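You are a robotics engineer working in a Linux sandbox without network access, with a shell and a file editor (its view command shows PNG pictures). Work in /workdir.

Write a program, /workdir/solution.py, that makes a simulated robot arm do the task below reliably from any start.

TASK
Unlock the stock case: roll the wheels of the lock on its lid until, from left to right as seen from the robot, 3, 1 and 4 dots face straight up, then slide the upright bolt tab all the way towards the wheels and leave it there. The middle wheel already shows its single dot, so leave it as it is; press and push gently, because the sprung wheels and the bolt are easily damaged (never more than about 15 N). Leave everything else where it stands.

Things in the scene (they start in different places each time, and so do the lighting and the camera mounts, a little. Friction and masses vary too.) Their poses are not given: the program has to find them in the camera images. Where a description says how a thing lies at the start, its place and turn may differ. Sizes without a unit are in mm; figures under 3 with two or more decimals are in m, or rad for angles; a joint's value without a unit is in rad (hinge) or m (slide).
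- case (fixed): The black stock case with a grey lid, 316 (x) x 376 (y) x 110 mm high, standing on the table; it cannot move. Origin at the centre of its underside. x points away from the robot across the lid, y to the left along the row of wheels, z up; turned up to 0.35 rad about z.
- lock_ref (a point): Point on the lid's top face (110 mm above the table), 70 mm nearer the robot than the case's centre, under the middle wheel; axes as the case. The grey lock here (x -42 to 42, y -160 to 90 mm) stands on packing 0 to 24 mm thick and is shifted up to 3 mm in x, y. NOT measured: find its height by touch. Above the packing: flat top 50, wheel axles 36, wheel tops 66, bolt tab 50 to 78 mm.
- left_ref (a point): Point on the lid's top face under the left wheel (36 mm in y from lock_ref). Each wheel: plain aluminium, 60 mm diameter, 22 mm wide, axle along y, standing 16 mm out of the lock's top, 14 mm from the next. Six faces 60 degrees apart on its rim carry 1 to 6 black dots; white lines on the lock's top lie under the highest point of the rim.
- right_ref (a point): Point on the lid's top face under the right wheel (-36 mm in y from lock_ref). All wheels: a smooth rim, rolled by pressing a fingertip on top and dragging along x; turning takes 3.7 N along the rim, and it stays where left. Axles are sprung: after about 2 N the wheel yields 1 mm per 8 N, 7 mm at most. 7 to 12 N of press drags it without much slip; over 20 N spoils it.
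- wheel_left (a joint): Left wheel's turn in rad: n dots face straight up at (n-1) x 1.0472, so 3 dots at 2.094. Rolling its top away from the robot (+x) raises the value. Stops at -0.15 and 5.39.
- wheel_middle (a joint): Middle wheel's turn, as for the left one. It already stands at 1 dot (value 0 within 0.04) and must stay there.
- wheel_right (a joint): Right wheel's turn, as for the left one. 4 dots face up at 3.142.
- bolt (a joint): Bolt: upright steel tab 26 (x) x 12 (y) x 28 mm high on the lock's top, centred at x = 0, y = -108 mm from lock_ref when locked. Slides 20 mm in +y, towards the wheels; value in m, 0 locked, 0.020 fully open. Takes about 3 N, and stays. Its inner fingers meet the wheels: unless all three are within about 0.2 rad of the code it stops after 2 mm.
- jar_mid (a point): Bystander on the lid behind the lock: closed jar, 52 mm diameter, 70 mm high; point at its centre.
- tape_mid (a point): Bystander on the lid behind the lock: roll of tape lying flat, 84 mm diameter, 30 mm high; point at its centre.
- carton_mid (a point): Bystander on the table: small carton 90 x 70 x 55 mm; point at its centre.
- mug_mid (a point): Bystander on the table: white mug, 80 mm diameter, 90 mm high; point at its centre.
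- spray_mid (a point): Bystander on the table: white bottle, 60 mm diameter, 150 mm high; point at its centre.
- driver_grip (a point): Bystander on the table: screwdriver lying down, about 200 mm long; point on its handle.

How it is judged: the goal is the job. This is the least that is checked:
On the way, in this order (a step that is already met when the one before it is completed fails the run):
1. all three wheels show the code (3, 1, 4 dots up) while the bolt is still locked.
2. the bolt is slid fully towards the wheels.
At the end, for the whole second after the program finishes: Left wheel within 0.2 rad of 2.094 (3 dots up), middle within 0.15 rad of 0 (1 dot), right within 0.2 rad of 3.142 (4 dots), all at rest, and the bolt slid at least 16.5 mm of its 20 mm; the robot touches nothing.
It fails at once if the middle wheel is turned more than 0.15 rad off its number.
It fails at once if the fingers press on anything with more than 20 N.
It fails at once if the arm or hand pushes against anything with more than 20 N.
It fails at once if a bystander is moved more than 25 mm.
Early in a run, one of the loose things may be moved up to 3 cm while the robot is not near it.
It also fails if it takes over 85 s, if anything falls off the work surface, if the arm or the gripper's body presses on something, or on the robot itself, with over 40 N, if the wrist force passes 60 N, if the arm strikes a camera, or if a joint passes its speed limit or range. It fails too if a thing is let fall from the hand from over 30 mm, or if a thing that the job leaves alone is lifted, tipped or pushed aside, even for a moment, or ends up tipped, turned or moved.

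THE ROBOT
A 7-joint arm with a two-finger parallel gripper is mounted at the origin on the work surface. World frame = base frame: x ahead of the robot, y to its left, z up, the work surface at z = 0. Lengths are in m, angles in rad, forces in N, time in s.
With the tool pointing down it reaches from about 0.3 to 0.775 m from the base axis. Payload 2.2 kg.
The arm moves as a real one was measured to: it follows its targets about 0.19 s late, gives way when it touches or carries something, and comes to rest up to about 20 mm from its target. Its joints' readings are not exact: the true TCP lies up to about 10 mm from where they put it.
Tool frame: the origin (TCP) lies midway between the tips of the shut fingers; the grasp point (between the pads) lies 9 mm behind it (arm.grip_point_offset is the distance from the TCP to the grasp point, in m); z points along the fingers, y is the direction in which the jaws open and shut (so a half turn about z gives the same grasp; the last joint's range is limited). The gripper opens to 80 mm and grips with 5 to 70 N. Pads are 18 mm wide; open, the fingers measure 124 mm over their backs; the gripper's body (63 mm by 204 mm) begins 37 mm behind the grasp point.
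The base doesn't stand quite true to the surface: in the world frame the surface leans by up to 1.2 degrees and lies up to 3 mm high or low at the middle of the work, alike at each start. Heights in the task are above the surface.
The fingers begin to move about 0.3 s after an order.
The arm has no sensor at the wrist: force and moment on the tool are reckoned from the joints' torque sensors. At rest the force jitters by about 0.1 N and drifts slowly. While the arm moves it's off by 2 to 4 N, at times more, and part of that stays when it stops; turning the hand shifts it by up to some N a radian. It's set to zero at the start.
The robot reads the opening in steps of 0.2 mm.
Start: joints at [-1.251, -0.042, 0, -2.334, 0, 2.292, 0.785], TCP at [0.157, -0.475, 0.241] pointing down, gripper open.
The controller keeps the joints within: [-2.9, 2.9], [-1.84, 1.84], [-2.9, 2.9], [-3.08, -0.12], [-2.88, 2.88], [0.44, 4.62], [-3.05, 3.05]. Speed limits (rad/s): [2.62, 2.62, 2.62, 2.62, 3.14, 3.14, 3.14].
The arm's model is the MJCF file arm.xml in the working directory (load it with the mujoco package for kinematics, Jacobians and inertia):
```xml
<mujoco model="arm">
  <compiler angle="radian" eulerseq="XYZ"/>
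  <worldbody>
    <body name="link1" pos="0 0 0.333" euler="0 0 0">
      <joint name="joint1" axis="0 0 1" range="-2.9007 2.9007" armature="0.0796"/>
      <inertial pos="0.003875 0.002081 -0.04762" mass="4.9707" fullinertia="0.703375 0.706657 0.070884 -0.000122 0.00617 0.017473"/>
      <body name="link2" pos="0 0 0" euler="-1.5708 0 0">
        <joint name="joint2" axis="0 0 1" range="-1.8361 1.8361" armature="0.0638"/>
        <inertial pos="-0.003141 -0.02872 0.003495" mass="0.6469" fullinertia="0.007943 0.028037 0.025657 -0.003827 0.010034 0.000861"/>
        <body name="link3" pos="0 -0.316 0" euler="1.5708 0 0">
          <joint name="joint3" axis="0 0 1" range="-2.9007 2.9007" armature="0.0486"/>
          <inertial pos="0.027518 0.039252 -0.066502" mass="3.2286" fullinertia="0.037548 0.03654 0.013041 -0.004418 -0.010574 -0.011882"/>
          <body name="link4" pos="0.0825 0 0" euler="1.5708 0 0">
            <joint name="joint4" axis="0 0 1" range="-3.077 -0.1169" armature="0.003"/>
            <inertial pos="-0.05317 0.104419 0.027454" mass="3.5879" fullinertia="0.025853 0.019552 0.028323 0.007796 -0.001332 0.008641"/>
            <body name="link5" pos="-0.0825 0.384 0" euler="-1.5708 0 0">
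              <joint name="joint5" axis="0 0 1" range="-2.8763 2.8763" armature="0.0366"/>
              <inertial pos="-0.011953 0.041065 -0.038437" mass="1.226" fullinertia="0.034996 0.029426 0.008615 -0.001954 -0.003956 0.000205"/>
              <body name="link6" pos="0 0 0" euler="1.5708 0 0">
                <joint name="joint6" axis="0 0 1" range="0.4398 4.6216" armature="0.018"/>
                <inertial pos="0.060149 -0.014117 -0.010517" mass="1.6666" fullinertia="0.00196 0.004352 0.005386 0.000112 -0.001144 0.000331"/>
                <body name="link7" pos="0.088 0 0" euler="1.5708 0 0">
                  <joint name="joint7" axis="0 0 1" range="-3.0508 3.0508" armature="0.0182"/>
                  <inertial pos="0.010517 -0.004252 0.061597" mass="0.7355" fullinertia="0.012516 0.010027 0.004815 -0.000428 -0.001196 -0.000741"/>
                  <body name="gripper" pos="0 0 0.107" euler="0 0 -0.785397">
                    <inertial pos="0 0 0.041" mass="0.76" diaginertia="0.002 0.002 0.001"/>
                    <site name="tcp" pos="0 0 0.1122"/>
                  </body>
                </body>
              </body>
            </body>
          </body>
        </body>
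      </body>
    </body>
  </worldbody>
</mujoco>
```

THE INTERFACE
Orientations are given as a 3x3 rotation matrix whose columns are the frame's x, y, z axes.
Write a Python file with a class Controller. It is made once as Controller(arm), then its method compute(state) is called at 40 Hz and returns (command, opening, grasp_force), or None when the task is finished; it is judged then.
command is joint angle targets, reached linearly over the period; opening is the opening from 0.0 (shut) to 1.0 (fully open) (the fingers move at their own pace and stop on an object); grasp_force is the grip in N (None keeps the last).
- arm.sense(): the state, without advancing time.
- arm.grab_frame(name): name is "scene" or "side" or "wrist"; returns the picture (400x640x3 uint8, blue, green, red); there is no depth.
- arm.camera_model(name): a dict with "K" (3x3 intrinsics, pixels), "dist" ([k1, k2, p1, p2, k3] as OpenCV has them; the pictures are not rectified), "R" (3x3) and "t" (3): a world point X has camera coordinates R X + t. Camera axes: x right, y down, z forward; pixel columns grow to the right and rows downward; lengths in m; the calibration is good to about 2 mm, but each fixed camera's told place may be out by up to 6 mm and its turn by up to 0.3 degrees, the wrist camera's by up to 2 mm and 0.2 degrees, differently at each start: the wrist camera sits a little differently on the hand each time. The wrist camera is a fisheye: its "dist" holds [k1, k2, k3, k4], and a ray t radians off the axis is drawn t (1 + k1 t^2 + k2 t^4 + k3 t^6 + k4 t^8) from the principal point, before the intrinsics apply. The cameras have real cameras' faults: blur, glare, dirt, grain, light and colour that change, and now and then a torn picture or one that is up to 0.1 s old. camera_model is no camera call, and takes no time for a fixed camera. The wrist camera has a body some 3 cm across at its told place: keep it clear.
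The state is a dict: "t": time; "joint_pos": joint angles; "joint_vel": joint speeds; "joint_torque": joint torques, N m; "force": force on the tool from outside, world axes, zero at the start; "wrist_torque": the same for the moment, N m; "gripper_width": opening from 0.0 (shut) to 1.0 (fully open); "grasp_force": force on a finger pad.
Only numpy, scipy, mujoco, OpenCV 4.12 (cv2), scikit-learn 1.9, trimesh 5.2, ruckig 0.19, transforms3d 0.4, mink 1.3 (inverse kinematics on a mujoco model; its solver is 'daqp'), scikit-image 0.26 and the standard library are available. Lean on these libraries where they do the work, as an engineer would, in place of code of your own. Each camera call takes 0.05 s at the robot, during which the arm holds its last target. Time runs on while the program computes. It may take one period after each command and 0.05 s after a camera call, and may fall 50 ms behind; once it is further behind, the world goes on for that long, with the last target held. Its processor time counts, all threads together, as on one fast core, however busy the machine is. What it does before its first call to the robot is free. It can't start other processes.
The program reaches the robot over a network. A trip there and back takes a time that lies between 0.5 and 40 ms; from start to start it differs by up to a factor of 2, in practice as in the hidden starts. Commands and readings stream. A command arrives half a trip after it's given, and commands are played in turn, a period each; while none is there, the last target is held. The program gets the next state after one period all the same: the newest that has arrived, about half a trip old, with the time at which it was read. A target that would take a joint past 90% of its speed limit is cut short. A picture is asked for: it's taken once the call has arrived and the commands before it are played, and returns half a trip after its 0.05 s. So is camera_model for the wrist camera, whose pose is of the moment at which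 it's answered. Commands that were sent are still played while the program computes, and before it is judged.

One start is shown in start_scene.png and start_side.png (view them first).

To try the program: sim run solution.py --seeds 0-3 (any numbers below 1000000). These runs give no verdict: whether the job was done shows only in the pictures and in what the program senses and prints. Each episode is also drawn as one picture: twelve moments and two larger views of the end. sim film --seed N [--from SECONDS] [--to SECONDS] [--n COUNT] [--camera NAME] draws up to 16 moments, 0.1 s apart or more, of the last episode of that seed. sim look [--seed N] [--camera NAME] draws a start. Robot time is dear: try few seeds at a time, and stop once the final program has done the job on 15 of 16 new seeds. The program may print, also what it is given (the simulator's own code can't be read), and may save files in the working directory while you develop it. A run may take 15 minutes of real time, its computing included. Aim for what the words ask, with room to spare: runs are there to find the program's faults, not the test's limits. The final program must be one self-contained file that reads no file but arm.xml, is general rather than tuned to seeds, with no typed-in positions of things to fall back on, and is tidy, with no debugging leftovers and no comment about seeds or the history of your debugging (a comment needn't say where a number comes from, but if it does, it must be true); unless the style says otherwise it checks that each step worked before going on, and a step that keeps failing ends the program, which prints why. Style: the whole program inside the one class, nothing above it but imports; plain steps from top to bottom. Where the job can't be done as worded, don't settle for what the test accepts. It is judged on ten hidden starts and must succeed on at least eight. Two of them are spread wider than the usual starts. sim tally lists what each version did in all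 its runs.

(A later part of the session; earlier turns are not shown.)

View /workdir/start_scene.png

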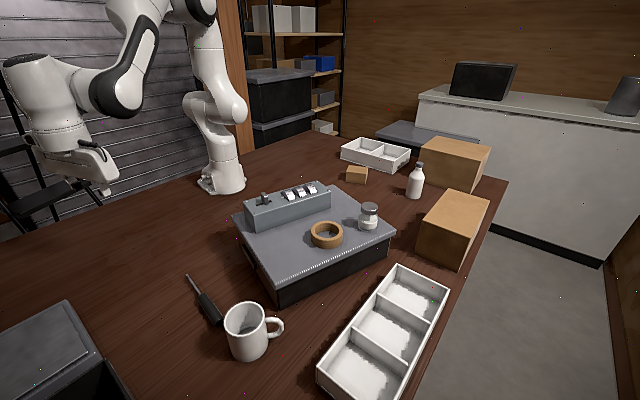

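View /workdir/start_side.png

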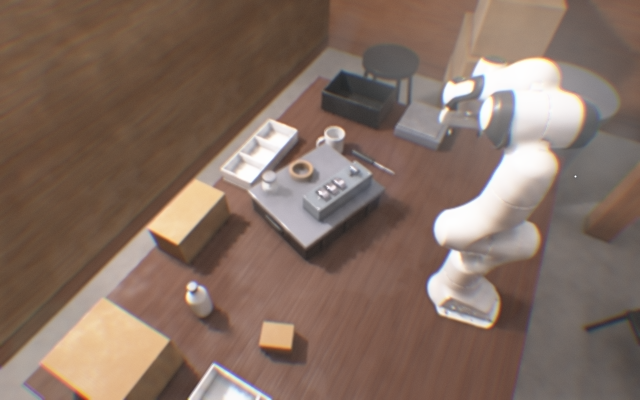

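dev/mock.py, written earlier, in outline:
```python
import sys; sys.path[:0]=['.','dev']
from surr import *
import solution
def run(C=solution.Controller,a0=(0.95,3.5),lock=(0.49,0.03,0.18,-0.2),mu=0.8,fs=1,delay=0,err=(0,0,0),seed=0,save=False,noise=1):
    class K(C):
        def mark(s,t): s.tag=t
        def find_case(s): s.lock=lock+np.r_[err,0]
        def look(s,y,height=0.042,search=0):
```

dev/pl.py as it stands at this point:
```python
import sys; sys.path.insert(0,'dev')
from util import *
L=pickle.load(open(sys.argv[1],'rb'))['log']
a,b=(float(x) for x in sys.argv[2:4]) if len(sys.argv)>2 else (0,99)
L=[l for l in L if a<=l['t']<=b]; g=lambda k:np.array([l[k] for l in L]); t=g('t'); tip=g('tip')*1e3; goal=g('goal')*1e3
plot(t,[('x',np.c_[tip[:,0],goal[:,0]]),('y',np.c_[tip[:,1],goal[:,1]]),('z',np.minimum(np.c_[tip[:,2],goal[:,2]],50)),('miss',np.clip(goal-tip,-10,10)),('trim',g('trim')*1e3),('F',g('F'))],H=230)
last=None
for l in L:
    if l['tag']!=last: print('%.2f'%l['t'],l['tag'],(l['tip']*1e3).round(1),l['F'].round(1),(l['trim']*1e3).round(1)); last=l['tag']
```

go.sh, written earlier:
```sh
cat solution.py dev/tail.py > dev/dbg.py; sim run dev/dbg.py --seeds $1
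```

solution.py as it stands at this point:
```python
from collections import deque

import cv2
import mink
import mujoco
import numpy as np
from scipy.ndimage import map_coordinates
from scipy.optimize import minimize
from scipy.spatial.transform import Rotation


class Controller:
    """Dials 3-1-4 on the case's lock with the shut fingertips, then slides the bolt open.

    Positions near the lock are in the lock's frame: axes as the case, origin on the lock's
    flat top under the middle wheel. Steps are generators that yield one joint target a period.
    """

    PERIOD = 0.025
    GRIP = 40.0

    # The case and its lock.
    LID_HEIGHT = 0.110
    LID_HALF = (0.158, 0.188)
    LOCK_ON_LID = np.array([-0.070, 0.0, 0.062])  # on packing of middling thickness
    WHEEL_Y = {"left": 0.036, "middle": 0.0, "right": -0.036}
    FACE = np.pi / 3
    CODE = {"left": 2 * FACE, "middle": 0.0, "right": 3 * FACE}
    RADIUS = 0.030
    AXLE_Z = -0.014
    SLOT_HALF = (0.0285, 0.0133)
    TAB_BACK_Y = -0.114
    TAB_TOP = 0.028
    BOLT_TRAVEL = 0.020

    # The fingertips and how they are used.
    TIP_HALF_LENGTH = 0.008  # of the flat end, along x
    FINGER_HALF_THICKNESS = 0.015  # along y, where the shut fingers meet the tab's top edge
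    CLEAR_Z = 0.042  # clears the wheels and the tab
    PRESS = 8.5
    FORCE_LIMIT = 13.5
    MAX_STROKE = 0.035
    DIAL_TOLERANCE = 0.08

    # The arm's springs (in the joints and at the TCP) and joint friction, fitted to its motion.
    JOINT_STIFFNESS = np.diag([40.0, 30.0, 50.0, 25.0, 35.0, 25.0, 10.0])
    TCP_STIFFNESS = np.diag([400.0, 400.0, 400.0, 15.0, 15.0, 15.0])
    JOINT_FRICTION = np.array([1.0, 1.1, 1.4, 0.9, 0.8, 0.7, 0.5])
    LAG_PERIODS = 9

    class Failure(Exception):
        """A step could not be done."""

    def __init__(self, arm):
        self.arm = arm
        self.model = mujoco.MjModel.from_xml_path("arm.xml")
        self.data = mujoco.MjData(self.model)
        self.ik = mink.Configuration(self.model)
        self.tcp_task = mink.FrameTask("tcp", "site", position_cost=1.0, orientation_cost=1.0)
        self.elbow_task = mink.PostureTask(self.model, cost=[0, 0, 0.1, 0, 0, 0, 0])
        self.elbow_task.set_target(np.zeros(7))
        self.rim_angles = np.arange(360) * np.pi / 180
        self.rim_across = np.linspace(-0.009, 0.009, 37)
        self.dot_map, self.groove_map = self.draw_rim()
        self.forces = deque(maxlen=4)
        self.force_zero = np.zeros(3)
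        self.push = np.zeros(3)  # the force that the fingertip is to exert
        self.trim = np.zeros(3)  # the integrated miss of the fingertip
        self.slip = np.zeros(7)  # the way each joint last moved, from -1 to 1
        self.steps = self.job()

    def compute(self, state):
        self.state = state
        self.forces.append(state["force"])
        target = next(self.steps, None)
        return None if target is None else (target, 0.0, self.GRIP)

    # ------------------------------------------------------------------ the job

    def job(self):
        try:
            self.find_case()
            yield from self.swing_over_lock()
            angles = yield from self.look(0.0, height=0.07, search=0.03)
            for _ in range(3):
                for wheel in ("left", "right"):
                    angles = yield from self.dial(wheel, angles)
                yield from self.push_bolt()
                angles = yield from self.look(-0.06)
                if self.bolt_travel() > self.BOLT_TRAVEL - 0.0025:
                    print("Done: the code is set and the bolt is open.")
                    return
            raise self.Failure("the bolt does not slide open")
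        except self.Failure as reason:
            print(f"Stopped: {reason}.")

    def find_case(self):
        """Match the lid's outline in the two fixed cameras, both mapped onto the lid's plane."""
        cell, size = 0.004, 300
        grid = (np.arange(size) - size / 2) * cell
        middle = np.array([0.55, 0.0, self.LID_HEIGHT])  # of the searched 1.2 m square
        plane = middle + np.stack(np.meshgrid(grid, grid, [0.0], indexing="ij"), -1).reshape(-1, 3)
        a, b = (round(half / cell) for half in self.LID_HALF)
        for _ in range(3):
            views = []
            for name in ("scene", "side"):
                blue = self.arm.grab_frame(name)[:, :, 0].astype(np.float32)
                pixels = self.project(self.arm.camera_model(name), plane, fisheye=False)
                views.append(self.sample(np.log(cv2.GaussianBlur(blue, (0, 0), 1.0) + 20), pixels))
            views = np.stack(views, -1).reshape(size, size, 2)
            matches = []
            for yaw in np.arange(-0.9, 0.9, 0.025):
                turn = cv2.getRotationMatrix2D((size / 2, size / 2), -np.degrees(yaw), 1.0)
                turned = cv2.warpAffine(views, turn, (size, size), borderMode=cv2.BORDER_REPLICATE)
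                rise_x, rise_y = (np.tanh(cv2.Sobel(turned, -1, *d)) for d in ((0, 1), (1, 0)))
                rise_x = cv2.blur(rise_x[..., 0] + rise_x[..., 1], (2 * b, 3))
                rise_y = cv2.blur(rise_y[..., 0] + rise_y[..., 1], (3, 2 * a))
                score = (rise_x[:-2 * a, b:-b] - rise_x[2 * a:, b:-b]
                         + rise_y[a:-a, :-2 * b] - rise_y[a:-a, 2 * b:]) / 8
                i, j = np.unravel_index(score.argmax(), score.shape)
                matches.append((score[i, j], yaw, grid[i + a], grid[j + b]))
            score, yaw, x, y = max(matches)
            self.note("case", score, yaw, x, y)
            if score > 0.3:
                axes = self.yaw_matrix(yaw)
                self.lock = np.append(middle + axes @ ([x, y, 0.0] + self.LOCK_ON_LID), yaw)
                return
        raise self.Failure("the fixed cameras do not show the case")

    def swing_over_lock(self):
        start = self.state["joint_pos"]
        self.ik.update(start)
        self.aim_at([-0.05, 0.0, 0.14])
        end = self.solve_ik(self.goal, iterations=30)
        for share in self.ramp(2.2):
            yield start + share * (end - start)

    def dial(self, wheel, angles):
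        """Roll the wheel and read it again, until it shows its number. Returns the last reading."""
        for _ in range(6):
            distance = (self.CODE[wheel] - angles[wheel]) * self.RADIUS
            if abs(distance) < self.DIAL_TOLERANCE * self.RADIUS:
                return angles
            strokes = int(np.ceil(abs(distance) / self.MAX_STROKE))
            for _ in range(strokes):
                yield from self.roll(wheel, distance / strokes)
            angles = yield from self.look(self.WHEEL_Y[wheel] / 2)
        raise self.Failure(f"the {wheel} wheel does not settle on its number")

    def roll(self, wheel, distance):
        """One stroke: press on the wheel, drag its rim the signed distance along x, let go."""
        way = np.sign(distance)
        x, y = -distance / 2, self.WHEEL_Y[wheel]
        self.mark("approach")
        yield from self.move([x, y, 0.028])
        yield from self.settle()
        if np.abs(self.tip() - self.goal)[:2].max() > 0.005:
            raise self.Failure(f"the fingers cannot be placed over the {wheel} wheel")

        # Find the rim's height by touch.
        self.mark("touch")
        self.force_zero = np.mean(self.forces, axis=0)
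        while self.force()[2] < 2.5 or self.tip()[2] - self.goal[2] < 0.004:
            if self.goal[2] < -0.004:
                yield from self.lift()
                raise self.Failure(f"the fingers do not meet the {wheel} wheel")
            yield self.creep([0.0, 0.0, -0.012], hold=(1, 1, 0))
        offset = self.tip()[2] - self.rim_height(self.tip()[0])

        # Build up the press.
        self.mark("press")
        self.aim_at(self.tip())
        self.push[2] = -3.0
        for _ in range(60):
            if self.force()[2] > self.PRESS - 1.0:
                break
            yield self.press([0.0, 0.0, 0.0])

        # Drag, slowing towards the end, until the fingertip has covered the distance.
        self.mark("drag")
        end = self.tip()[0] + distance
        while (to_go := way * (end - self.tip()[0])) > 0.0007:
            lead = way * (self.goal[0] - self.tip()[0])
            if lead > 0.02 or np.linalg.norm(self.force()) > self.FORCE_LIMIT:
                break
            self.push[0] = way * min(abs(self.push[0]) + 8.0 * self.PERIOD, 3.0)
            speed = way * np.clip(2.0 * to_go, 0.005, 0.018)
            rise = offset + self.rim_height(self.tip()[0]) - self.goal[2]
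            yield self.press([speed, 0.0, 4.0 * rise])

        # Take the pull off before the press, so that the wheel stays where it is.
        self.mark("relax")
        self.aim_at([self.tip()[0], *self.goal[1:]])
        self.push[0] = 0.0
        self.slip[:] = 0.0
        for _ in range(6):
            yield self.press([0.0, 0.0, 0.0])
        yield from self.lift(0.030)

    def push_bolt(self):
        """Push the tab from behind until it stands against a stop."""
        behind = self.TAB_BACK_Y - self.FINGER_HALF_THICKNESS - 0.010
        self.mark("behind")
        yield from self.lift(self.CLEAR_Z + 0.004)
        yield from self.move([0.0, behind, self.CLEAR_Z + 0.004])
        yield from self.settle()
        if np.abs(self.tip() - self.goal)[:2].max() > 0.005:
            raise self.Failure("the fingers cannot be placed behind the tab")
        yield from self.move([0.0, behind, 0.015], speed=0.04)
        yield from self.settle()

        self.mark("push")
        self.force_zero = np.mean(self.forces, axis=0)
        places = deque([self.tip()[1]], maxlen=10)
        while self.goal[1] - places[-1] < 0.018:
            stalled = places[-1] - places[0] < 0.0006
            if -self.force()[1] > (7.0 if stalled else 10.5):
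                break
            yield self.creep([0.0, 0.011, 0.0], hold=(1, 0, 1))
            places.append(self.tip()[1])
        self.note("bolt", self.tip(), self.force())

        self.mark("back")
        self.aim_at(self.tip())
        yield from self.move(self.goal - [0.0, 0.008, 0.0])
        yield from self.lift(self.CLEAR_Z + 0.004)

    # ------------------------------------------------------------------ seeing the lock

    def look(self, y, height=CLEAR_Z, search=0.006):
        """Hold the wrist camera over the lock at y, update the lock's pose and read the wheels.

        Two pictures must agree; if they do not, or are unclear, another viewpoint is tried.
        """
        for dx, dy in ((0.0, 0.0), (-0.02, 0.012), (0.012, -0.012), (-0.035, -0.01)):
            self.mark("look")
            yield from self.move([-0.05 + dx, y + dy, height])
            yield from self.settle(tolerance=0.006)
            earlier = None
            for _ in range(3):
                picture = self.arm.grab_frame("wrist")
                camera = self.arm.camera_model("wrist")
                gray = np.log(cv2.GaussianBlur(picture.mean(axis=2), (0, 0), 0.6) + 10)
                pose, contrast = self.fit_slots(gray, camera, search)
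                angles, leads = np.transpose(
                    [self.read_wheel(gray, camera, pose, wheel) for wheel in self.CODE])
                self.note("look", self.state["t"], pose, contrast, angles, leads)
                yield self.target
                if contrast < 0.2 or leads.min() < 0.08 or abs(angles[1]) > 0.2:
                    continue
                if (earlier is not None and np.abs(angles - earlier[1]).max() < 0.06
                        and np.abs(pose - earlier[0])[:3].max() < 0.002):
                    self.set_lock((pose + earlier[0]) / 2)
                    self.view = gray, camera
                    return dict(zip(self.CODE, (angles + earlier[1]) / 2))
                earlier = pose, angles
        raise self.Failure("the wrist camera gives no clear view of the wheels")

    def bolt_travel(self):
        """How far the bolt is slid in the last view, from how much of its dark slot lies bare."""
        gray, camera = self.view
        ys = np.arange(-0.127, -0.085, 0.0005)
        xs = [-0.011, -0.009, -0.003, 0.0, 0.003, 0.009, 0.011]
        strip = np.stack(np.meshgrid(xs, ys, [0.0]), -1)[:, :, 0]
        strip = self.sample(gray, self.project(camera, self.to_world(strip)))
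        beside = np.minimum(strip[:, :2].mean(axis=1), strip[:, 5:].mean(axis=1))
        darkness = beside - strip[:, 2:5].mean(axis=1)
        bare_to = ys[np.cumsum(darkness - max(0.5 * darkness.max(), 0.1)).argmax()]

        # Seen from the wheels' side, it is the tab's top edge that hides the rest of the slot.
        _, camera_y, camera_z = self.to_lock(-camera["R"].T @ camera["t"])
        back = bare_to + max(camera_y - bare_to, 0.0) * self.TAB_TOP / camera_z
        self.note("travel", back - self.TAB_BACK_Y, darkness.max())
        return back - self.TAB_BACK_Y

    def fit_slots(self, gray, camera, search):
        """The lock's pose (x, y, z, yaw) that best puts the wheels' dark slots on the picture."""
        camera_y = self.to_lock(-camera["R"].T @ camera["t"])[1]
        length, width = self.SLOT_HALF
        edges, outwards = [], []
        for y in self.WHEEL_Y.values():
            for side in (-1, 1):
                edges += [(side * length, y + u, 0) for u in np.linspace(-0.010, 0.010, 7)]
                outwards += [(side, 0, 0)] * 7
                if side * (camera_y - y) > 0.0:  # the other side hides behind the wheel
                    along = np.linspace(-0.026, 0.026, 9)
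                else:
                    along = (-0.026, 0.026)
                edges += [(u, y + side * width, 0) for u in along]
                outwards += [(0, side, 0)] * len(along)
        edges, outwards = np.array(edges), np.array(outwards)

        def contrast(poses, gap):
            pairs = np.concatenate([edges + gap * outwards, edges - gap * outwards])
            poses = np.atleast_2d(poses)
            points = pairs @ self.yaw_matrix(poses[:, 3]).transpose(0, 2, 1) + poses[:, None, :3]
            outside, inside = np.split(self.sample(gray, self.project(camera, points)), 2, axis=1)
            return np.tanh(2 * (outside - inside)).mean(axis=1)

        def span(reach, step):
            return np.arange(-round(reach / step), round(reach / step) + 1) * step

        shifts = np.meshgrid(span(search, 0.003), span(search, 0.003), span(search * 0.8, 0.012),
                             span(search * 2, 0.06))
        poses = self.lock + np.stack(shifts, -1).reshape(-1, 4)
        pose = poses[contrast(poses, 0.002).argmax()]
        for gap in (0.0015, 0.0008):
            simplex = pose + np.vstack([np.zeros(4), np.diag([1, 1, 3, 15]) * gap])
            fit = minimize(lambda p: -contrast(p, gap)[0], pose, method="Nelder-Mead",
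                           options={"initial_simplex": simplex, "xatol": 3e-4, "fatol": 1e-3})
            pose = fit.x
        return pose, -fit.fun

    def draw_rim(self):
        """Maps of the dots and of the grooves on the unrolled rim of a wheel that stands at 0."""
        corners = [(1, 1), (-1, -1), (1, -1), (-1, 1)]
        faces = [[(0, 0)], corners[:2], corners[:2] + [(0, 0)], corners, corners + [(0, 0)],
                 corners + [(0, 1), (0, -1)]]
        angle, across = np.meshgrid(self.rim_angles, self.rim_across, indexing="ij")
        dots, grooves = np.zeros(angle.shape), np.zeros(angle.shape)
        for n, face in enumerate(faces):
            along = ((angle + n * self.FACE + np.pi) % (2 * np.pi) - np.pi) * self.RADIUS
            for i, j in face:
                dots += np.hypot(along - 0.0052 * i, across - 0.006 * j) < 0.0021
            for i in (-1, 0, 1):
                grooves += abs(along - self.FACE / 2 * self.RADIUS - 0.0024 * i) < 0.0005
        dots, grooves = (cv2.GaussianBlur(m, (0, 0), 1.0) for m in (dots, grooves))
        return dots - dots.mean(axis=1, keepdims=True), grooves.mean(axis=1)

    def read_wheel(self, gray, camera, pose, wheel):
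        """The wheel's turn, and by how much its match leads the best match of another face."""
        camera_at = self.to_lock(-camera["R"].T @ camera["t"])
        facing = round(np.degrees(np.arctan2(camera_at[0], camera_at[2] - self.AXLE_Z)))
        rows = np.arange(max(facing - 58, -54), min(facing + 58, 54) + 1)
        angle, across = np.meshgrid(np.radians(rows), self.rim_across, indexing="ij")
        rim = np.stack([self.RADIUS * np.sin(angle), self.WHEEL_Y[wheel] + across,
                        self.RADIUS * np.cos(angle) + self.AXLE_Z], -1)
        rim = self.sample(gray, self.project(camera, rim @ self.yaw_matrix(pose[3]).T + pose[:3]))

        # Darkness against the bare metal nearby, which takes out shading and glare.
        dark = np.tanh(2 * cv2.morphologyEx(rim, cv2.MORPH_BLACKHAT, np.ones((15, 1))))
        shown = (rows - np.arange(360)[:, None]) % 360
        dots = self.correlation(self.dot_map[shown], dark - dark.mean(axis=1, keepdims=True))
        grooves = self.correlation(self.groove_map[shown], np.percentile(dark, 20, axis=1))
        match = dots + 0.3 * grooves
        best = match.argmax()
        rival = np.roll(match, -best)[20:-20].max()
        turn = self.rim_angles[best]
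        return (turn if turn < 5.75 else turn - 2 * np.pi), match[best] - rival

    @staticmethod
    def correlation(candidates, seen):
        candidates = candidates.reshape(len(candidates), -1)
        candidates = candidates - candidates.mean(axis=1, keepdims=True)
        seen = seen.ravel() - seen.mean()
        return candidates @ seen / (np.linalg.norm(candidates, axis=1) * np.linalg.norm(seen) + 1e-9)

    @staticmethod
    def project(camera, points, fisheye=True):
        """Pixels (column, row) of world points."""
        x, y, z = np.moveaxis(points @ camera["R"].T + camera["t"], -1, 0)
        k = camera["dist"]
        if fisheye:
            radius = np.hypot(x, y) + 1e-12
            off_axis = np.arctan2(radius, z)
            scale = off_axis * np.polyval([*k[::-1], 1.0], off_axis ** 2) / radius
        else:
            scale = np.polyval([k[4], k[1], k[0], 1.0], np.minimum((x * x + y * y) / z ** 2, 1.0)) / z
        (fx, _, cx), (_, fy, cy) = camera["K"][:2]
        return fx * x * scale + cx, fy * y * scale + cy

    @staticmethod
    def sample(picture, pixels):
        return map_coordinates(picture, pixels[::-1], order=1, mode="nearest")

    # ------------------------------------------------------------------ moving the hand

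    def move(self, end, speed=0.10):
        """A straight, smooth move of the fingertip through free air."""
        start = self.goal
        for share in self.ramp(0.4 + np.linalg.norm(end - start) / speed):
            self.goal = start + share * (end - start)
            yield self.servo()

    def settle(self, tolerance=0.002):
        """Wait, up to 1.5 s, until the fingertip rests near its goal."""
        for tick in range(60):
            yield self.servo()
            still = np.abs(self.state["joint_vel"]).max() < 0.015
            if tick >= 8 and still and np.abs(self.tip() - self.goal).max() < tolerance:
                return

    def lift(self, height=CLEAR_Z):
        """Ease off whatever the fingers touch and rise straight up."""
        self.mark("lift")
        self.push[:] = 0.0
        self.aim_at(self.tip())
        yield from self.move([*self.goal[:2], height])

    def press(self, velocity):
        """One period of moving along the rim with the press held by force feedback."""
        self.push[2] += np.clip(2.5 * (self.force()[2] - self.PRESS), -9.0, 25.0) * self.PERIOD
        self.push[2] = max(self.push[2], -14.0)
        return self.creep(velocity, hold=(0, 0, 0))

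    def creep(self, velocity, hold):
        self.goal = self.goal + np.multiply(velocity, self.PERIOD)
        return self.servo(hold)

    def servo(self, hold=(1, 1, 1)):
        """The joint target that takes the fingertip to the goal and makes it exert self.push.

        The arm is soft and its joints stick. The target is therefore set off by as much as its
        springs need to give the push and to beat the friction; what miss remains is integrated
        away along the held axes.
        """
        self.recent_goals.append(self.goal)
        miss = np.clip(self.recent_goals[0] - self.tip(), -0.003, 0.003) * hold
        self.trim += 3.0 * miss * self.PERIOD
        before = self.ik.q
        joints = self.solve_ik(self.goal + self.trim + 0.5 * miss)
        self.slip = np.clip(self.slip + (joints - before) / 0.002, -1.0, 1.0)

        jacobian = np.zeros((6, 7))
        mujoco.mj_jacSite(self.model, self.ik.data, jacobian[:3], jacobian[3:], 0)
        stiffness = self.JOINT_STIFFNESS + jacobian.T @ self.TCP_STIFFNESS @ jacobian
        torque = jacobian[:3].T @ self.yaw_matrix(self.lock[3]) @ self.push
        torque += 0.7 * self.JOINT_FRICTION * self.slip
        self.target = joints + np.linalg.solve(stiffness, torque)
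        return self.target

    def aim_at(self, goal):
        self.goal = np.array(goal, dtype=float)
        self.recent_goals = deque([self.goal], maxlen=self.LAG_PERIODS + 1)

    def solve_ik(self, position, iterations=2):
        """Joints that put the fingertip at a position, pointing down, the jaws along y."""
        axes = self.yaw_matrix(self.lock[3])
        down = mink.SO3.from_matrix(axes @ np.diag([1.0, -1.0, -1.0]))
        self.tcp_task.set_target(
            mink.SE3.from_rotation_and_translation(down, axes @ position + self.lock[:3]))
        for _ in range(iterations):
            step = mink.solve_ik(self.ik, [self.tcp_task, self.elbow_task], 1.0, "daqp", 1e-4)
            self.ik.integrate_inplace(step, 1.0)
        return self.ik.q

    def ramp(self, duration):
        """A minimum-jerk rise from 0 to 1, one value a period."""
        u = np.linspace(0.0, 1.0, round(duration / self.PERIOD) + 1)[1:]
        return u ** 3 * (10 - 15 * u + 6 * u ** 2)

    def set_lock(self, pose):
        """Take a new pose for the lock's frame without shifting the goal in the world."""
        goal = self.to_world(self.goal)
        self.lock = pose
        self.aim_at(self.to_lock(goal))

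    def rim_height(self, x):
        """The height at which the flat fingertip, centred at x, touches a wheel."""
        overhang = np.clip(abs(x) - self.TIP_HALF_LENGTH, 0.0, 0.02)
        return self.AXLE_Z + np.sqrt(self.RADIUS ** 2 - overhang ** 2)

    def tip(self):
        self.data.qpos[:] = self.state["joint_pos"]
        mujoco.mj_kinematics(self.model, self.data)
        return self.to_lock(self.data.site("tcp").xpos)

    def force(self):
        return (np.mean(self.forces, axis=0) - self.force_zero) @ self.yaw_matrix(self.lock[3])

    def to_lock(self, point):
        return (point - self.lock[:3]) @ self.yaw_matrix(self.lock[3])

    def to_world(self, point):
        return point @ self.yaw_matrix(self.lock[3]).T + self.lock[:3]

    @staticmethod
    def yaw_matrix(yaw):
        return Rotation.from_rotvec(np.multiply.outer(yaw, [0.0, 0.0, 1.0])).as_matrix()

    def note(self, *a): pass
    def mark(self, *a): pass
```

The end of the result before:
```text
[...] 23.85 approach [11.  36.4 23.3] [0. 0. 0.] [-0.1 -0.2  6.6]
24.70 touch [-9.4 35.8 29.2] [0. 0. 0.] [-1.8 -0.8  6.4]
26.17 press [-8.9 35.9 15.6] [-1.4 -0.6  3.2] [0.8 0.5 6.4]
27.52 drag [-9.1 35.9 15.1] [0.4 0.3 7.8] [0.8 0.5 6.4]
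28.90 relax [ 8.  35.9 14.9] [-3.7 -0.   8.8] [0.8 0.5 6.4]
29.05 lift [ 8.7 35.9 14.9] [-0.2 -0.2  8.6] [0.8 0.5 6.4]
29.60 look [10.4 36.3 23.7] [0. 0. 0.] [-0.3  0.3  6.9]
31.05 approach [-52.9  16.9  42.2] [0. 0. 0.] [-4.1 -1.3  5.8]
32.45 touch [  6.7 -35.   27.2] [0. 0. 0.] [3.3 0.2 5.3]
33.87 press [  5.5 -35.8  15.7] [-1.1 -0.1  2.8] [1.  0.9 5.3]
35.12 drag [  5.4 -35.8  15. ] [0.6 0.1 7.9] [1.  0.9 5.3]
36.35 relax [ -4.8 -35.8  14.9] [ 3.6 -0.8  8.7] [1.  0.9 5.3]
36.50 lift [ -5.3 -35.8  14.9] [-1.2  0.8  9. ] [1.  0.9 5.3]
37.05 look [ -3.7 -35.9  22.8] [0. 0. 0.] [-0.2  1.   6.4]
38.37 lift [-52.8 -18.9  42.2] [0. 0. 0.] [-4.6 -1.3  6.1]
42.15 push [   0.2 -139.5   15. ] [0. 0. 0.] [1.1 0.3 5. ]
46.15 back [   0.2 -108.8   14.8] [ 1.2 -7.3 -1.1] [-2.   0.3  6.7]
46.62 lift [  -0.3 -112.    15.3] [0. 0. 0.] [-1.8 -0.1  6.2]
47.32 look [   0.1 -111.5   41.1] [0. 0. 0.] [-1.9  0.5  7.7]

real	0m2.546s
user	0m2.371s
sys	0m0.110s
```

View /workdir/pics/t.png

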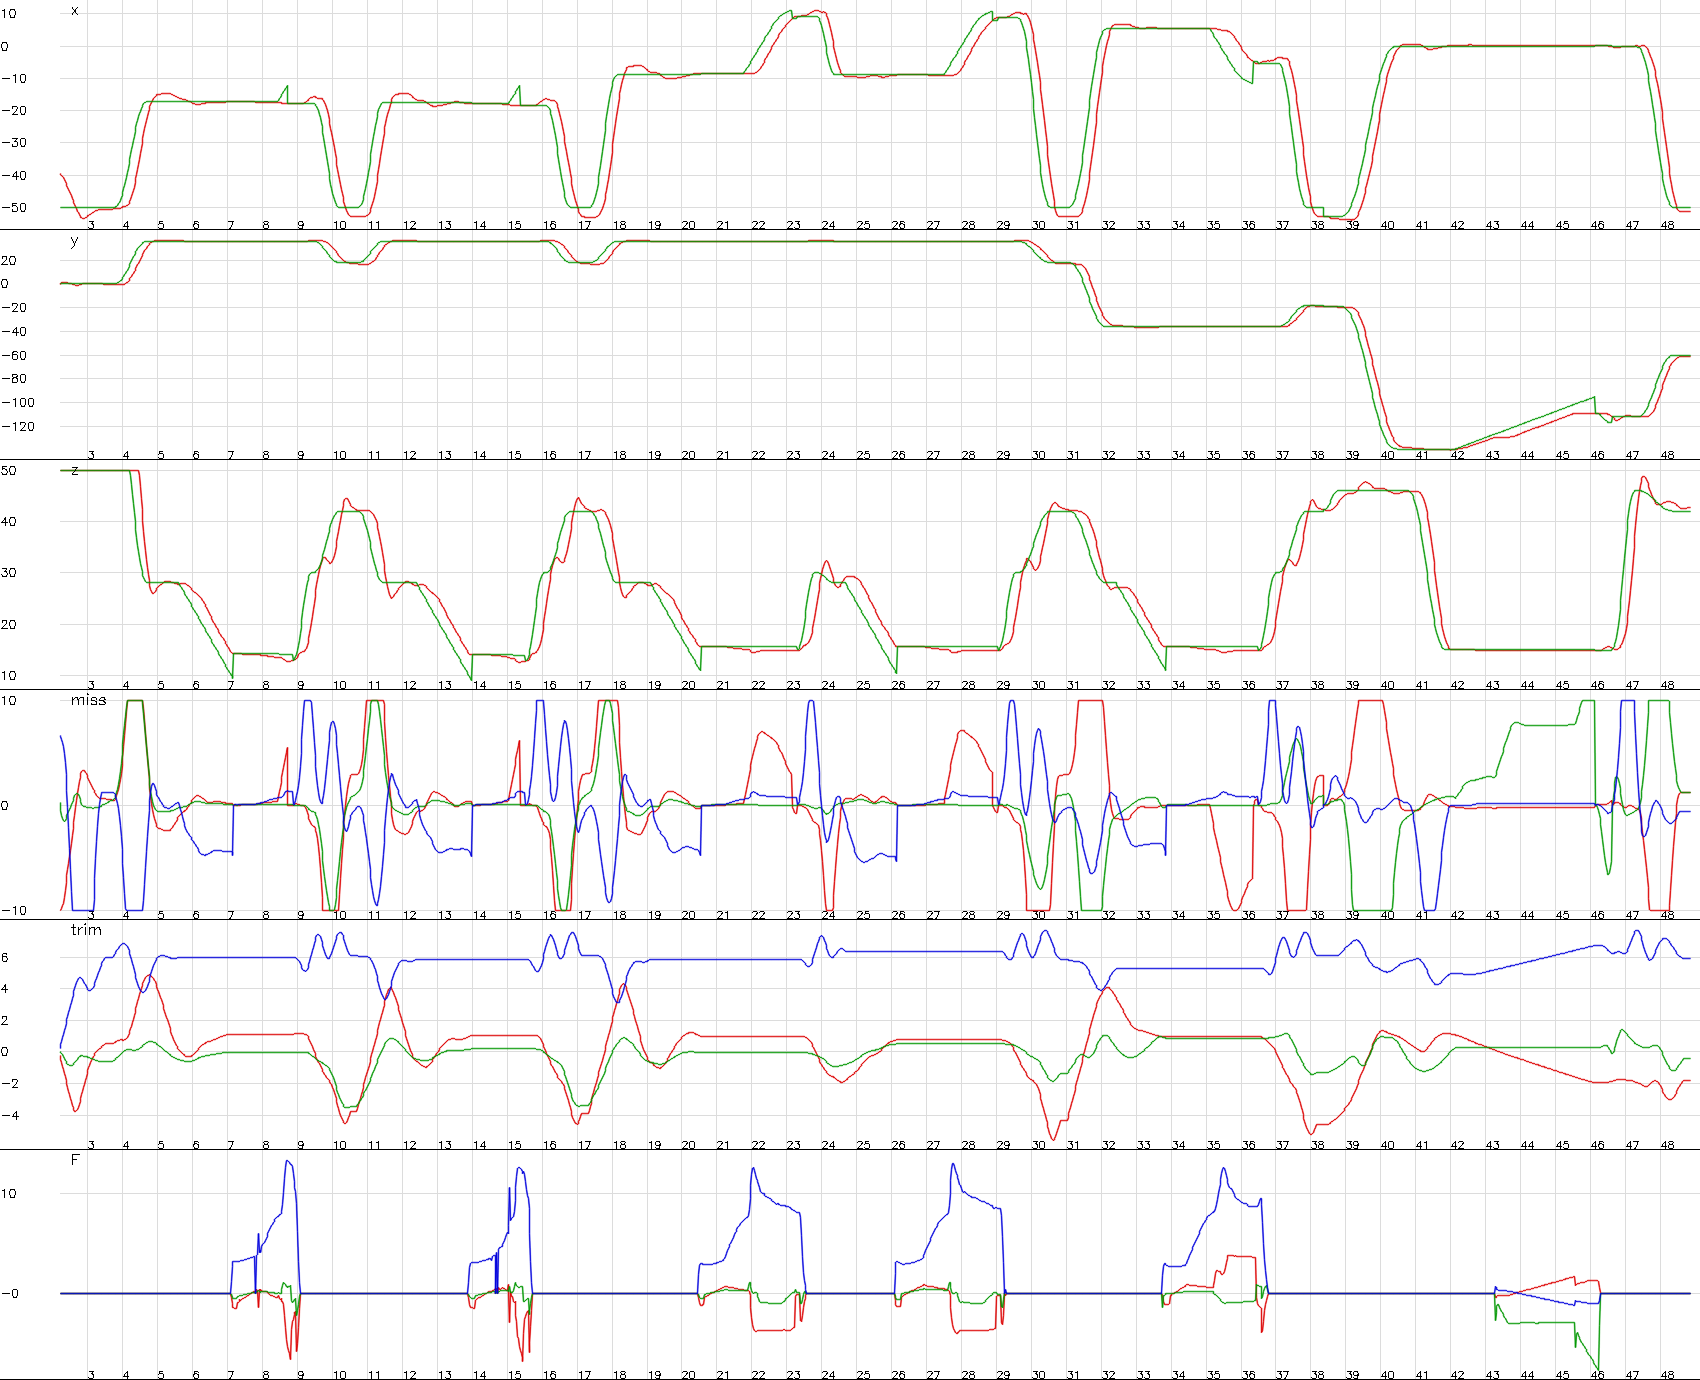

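```bash
cd /workdir; python - <<'E'
s=open('solution.py').read()
def rep(a,b):
    global s
    assert s.count(a)==1,a; s=s.replace(a,b)
rep('''maxlen=self.LAG_PERIODS + 1)
''','''maxlen=self.LAG_PERIODS + 1)
        self.solve_ik(self.goal + self.trim, iterations)
''')
rep('def aim_at(self, goal):','def aim_at(self, goal, iterations=2):\n        """Put the goal somewhere at once, without counting that as a movement of the joints."""')
rep('''        self.aim_at([-0.05, 0.0, 0.14])
        end = self.solve_ik(self.goal, iterations=30)
''','''        self.aim_at([-0.05, 0.0, 0.14], iterations=30)
        end = self.ik.q
''')
rep('''        self.push[2] = -3.0
        for _ in range(60):
            if self.force()[2] > self.PRESS - 1.0:
                break
            yield self.press([0.0, 0.0, 0.0])
''','''        for share in self.ramp(0.5):
            self.push[2] = -3.0 - share * (self.PRESS - 4.0)
            yield self.servo(hold=(0, 0, 0))
        for _ in range(40):
            if self.force()[2] > self.PRESS - 2.0:
                break
            yield self.press([0.0, 0.0, 0.0])
''')
rep('''            if lead > 0.02 or np.linalg.norm(self.force()) > self.FORCE_LIMIT:
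                break
''','''            if lead > 0.02 or np.linalg.norm(self.force()) > self.FORCE_LIMIT:
                self.note("broke off", lead, self.force(), to_go)
                break
''')
rep('''        yield from self.lift(self.CLEAR_Z + 0.004)
        yield from self.move([0.0, behind, self.CLEAR_Z + 0.004])
''','''        yield from self.move([0.0, behind, self.CLEAR_Z])
''')
rep('''        yield from self.lift(self.CLEAR_Z + 0.004)
''','''        yield from self.move([*self.goal[:2], self.CLEAR_Z])
''')
rep('CLEAR_Z = 0.042','CLEAR_Z = 0.044')
rep('MAX_STROKE = 0.035','MAX_STROKE = 0.033')
open('solution.py','w').write(s)
E
cat > dev/sweep.py <<'E'
import sys; sys.path[:0]=['.','dev']
from mock import *
class C(solution.Controller):
    def note(s,*a):
        if a[0]=='broke off': print(*a)
run(C,a0=(1.02,4.2),save=True)
run(C,a0=(3.15,2.06),fs=0.7,err=(.003,.002,.003),seed=1)
run(C,a0=(3.15,2.06),fs=1.3,err=(-.003,-.002,-.003),seed=2,delay=.03)
run(C,a0=(1.02,4.2),mu=0.55,err=(-.003,0,0),lock=(.40,-.1,.165,.3),seed=3)
run(C,a0=(2.2,3.03),mu=1.2,lock=(.58,.1,.185,-.6),seed=4,noise=2)
run(C,a0=(5.3,0),seed=5)
E
export OMP_NUM_THREADS=1; python dev/sweep.py; python dev/pl.py data/mock.pkl >/dev/null
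```

View /workdir/pics/t.png

```text
Done: the code is set and the bolt is open.
t 30.0 {'touch': 3.5, 'press': 6.9, 'drag': 12.0, 'relax': 8.8, 'lift': 9.4, 'push': 7.3, 'back': 7.9} [[1.02, 4.2], [2.13, 4.2], [2.13, 3.11], [2.13, 3.11]]
Done: the code is set and the bolt is open.
t 30.2 {'touch': 3.7, 'press': 6.8, 'drag': 10.9, 'relax': 8.6, 'lift': 8.6, 'push': 7.7, 'back': 8.1} [[3.15, 2.06], [2.07, 2.06], [2.07, 3.19], [2.07, 3.19]]
Done: the code is set and the bolt is open.
t 39.1 {'touch': 4.4, 'press': 6.8, 'drag': 13.0, 'relax': 9.4, 'lift': 9.3, 'push': 8.0, 'back': 8.8} [[3.15, 2.06], [1.97, 2.06], [2.1, 2.06], [2.1, 3.2], [2.1, 3.2]]
broke off 0.01047610072851739 [-8.366   0.1842 10.8554] 0.03203762551380042
broke off 0.010097706342597067 [-8.3217 -0.018  10.6515] 0.030863192801985132
Done: the code is set and the bolt is open.
t 40.8 {'touch': 4.0, 'press': 6.8, 'drag': 14.0, 'relax': 14.1, 'lift': 12.8, 'push': 7.5, 'back': 8.1} [[1.02, 4.2], [1.05, 4.2], [1.11, 4.2], [2.11, 4.2], [2.11, 3.08], [2.11, 3.08]]
Done: the code is set and the bolt is open.
t 26.7 {'touch': 3.4, 'press': 6.9, 'drag': 9.7, 'relax': 9.3, 'lift': 8.8, 'push': 7.3, 'back': 7.9} [[2.2, 3.03], [2.11, 3.03], [2.11, 3.13], [2.11, 3.13]]
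Done: the code is set and the bolt is open.
t 68.2 {'touch': 3.7, 'press': 7.2, 'drag': 12.7, 'relax': 9.4, 'lift': 10.1, 'push': 7.3, 'back': 7.9} [[5.3, 0.0], [1.93, 0.0], [2.11, 0.0], [2.11, 3.26], [2.11, 3.16], [2.11, 3.16]]
```

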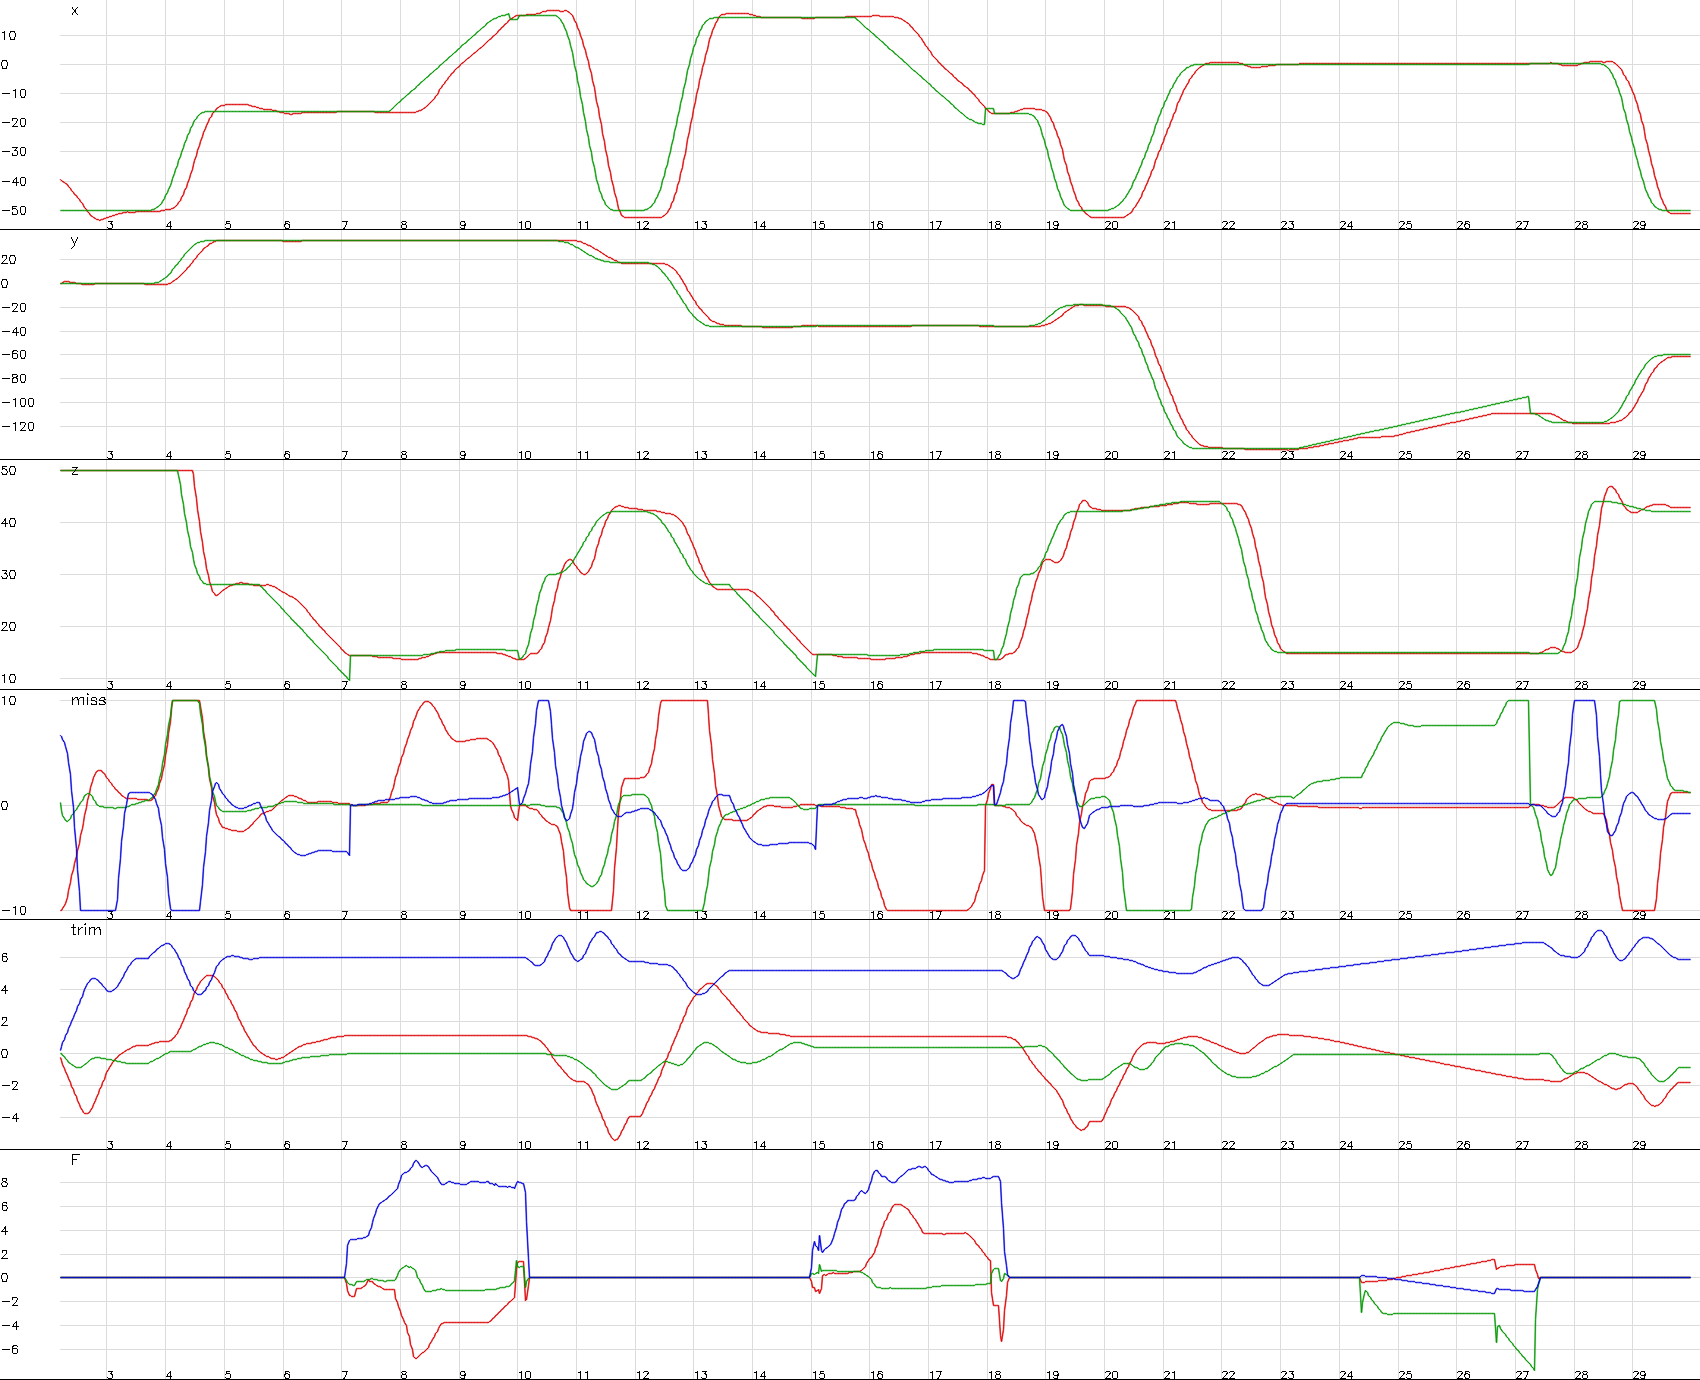

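```bash
cd /workdir; python - <<'E'
s=open('solution.py').read()
def rep(a,b):
    global s
    assert s.count(a)==1,a; s=s.replace(a,b)
rep('MAX_STROKE = 0.033','MAX_STROKE = 0.030')
rep("    PRESS = 8.5\n","    PRESS = 8.7\n    PULL = 3.7\n")
rep('''            self.push[0] = way * min(abs(self.push[0]) + 8.0 * self.PERIOD, 3.0)
''','''            pull = way * 0.8 * self.PULL - self.PRESS * self.overhang(self.tip()[0]) / self.RADIUS
            self.push[0] += 0.1 * (pull - self.push[0])
''')
rep('''        self.push[0] = 0.0
''','''        self.push[0] -= way * 0.8 * self.PULL
''')
rep('''        """One period of moving along the rim with the press held by force feedback."""
        self.push[2] += np.clip(2.5 * (self.force()[2] - self.PRESS), -9.0, 25.0) * self.PERIOD
        self.push[2] = max(self.push[2], -14.0)
''','''        """One period of moving along the rim, with the load on the wheel held by force feedback."""
        excess = np.hypot(*self.force()[::2]) - np.hypot(self.PRESS, self.PULL)
        self.push[2] = np.clip(self.push[2] + max(2.5 * excess, -7.0) * self.PERIOD, -13.0, -3.0)
''')
rep('''        overhang = np.clip(abs(x) - self.TIP_HALF_LENGTH, 0.0, 0.02)
        return self.AXLE_Z + np.sqrt(self.RADIUS ** 2 - overhang ** 2)
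''','''        return self.AXLE_Z + np.sqrt(self.RADIUS ** 2 - self.overhang(x) ** 2)

    def overhang(self, x):
        """The x at which the flat fingertip, centred at x, touches a wheel."""
        return np.sign(x) * np.clip(abs(x) - self.TIP_HALF_LENGTH, 0.0, 0.02)
''')
open('solution.py','w').write(s)
E
sed -i 's/1.02,4.2/1.12,4.12/g; s/3.15,2.06/3.07,2.16/g' dev/sweep.py
export OMP_NUM_THREADS=1; python dev/sweep.py; sh dev/go.sh 0,2
```

```text
Done: the code is set and the bolt is open.
t 29.9 {'touch': 3.6, 'press': 7.3, 'drag': 12.0, 'relax': 9.2, 'lift': 9.6, 'push': 7.5, 'back': 8.0} [[1.12, 4.12], [2.12, 4.12], [2.12, 3.12], [2.12, 3.12]]
Done: the code is set and the bolt is open.
t 30.0 {'touch': 3.5, 'press': 7.1, 'drag': 10.9, 'relax': 8.8, 'lift': 8.6, 'push': 7.8, 'back': 8.2} [[3.07, 2.16], [2.1, 2.16], [2.1, 3.17], [2.1, 3.17]]
Done: the code is set and the bolt is open.
t 38.9 {'touch': 3.9, 'press': 7.0, 'drag': 12.8, 'relax': 9.9, 'lift': 9.9, 'push': 7.8, 'back': 8.6} [[3.07, 2.16], [1.99, 2.16], [2.1, 2.16], [2.1, 3.18], [2.1, 3.18]]
Done: the code is set and the bolt is open.
t 29.2 {'touch': 3.9, 'press': 7.2, 'drag': 13.7, 'relax': 9.5, 'lift': 10.5, 'push': 7.6, 'back': 8.2} [[1.12, 4.12], [2.09, 4.12], [2.09, 3.09], [2.09, 3.09]]
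Done: the code is set and the bolt is open.
t 26.8 {'touch': 3.4, 'press': 7.0, 'drag': 10.3, 'relax': 9.9, 'lift': 9.5, 'push': 7.5, 'back': 8.0} [[2.2, 3.03], [2.11, 3.03], [2.11, 3.13], [2.11, 3.13]]
Done: the code is set and the bolt is open.
t 70.5 {'touch': 4.7, 'press': 8.4, 'drag': 12.6, 'relax': 10.4, 'lift': 10.1, 'push': 7.1, 'back': 7.6} [[5.3, 0.0], [2.1, 0.0], [2.1, 3.24], [2.1, 3.16], [2.1, 3.16]]
seed 0: ran (41.31 s, 0.47 s of it while the program computed)
  peaks (forces smoothed over 0.04 s; joint_speed as a share of its limit): {'wrist_N': 10.51, 'joint_speed': 0.43}
  printed:
    case 0.6152511 -0.4499999999999996 0.004 -0.016
    look 3.7 [ 0.4931  0.0046  0.1816 -0.4916] 0.60 [0.99 0.   2.01] [0.26 0.24 0.3 ]
    look 4.0 [ 0.493   0.0046  0.1815 -0.4921] 0.60 [0.99 0.   2.01] [0.26 0.25 0.3 ]
    look 16.4 [ 0.4927  0.0055  0.1805 -0.4909] 0.58 [2.06 0.   2.01] [0.25 0.26 0.3 ]
    look 16.5 [ 0.4927  0.0055  0.1809 -0.4913] 0.60 [2.06 0.   2.01] [0.24 0.27 0.3 ]
    look 28.1 [ 0.4938  0.0044  0.181  -0.4901] 0.54 [-0.02  0.    3.12] [0.   0.26 0.17]
    look 28.2 [ 0.4938  0.0044  0.1813 -0.4898] 0.54 [-0.02  0.    3.12] [0.01 0.25 0.18]
    look 28.3 [ 0.4939  0.0044  0.1813 -0.4901] 0.54 [-0.02  0.    3.12] [0.01 0.24 0.19]
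    look 29.2 [ 0.493   0.0045  0.1815 -0.493 ] 0.61 [2.06 0.   3.14] [0.22 0.21 0.12]
    look 29.3 [ 0.493   0.0045  0.1815 -0.4931] 0.61 [2.06 0.   3.14] [0.21 0.22 0.12]
    bolt [-0.0008 -0.1064  0.0151] [-3.6953 -7.0054  0.6729]
    look 39.8 [ 0.4953  0.0034  0.1805 -0.4902] 0.44 [2.08 0.02 3.12] [0.1  0.1  0.17]
    look 39.9 [ 0.4952  0.0034  0.1805 -0.49  ] 0.45 [2.08 0.02 3.12] [0.1  0.09 0.17]
    travel 0.020193439267460755 0.6157302724018514
    Done: the code is set and the bolt is open.
    data/r_0.3617_0.0814.pkl
seed 2: ran (37.38 s, 0.53 s of it while the program computed)
  peaks (forces smoothed over 0.04 s; joint_speed as a share of its limit): {'wrist_N': 12.38, 'joint_speed': 0.44}
  printed:
    case 0.68963563 -0.3249999999999995 0.0 0.012
    look 3.7 [ 0.4882  0.0308  0.1709 -0.3725] 0.49 [2.62 0.02 2.13] [0.2  0.2  0.19]
    look 4.0 [ 0.4882  0.0308  0.171  -0.3723] 0.49 [2.62 0.02 2.13] [0.21 0.21 0.19]
    look 11.0 [ 0.4875  0.0317  0.1701 -0.3729] 0.57 [2.11 0.02 2.13] [0.18 0.22 0.19]
    look 11.1 [ 0.4875  0.0317  0.1702 -0.3726] 0.57 [2.11 0.02 2.13] [0.17 0.22 0.2 ]
    look 22.9 [ 0.4887  0.0306  0.1703 -0.3726] 0.51 [2.11 0.02 3.14] [0.19 0.23 0.14]
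    look 23.0 [ 0.4888  0.0307  0.1706 -0.3722] 0.51 [2.11 0.02 3.14] [0.18 0.23 0.14]
    bolt [-0.0005 -0.1069  0.015 ] [-4.1703 -7.0222  2.4988]
    look 33.4 [ 0.4904  0.0294  0.1706 -0.3697] 0.38 [2.11 0.   3.12] [0.05 0.21 0.13]
    look 33.5 [ 0.4903  0.0294  0.1705 -0.3688] 0.38 [2.11 0.02 3.12] [0.04 0.2  0.13]
    look 33.6 [ 0.4903  0.0294  0.1705 -0.3687] 0.38 [2.11 0.02 3.12] [0.05 0.21 0.13]
    look 34.6 [ 0.4891  0.0293  0.1706 -0.3701] 0.47 [2.11 0.02 3.12] [0.11 0.18 0.07]
    look 34.6 [ 0.4893  0.0294  0.1706 -0.3719] 0.48 [2.11 0.02 3.14] [0.12 0.18 0.06]
    look 34.7 [ 0.4894  0.0294  0.1707 -0.3728] 0.47 [2.11 0.02 3.14] [0.11 0.17 0.06]
    look 35.8 [ 0.4913  0.0294  0.1706 -0.3739] 0.37 [2.09 0.   3.12] [0.11 0.21 0.14]
    look 35.9 [ 0.491   0.0294  0.1702 -0.3723] 0.37 [2.09 0.   3.12] [0.11 0.2  0.13]
    travel 0.020833065316521196 0.5009201737010454
    Done: the code is set and the bolt is open.
    data/r_0.3953_0.0549.pkl
seed 0 drawn, picture: /workdir/pics/film_8_0.png
seed 2 drawn, picture: /workdir/pics/film_8_2.png
2 run
```

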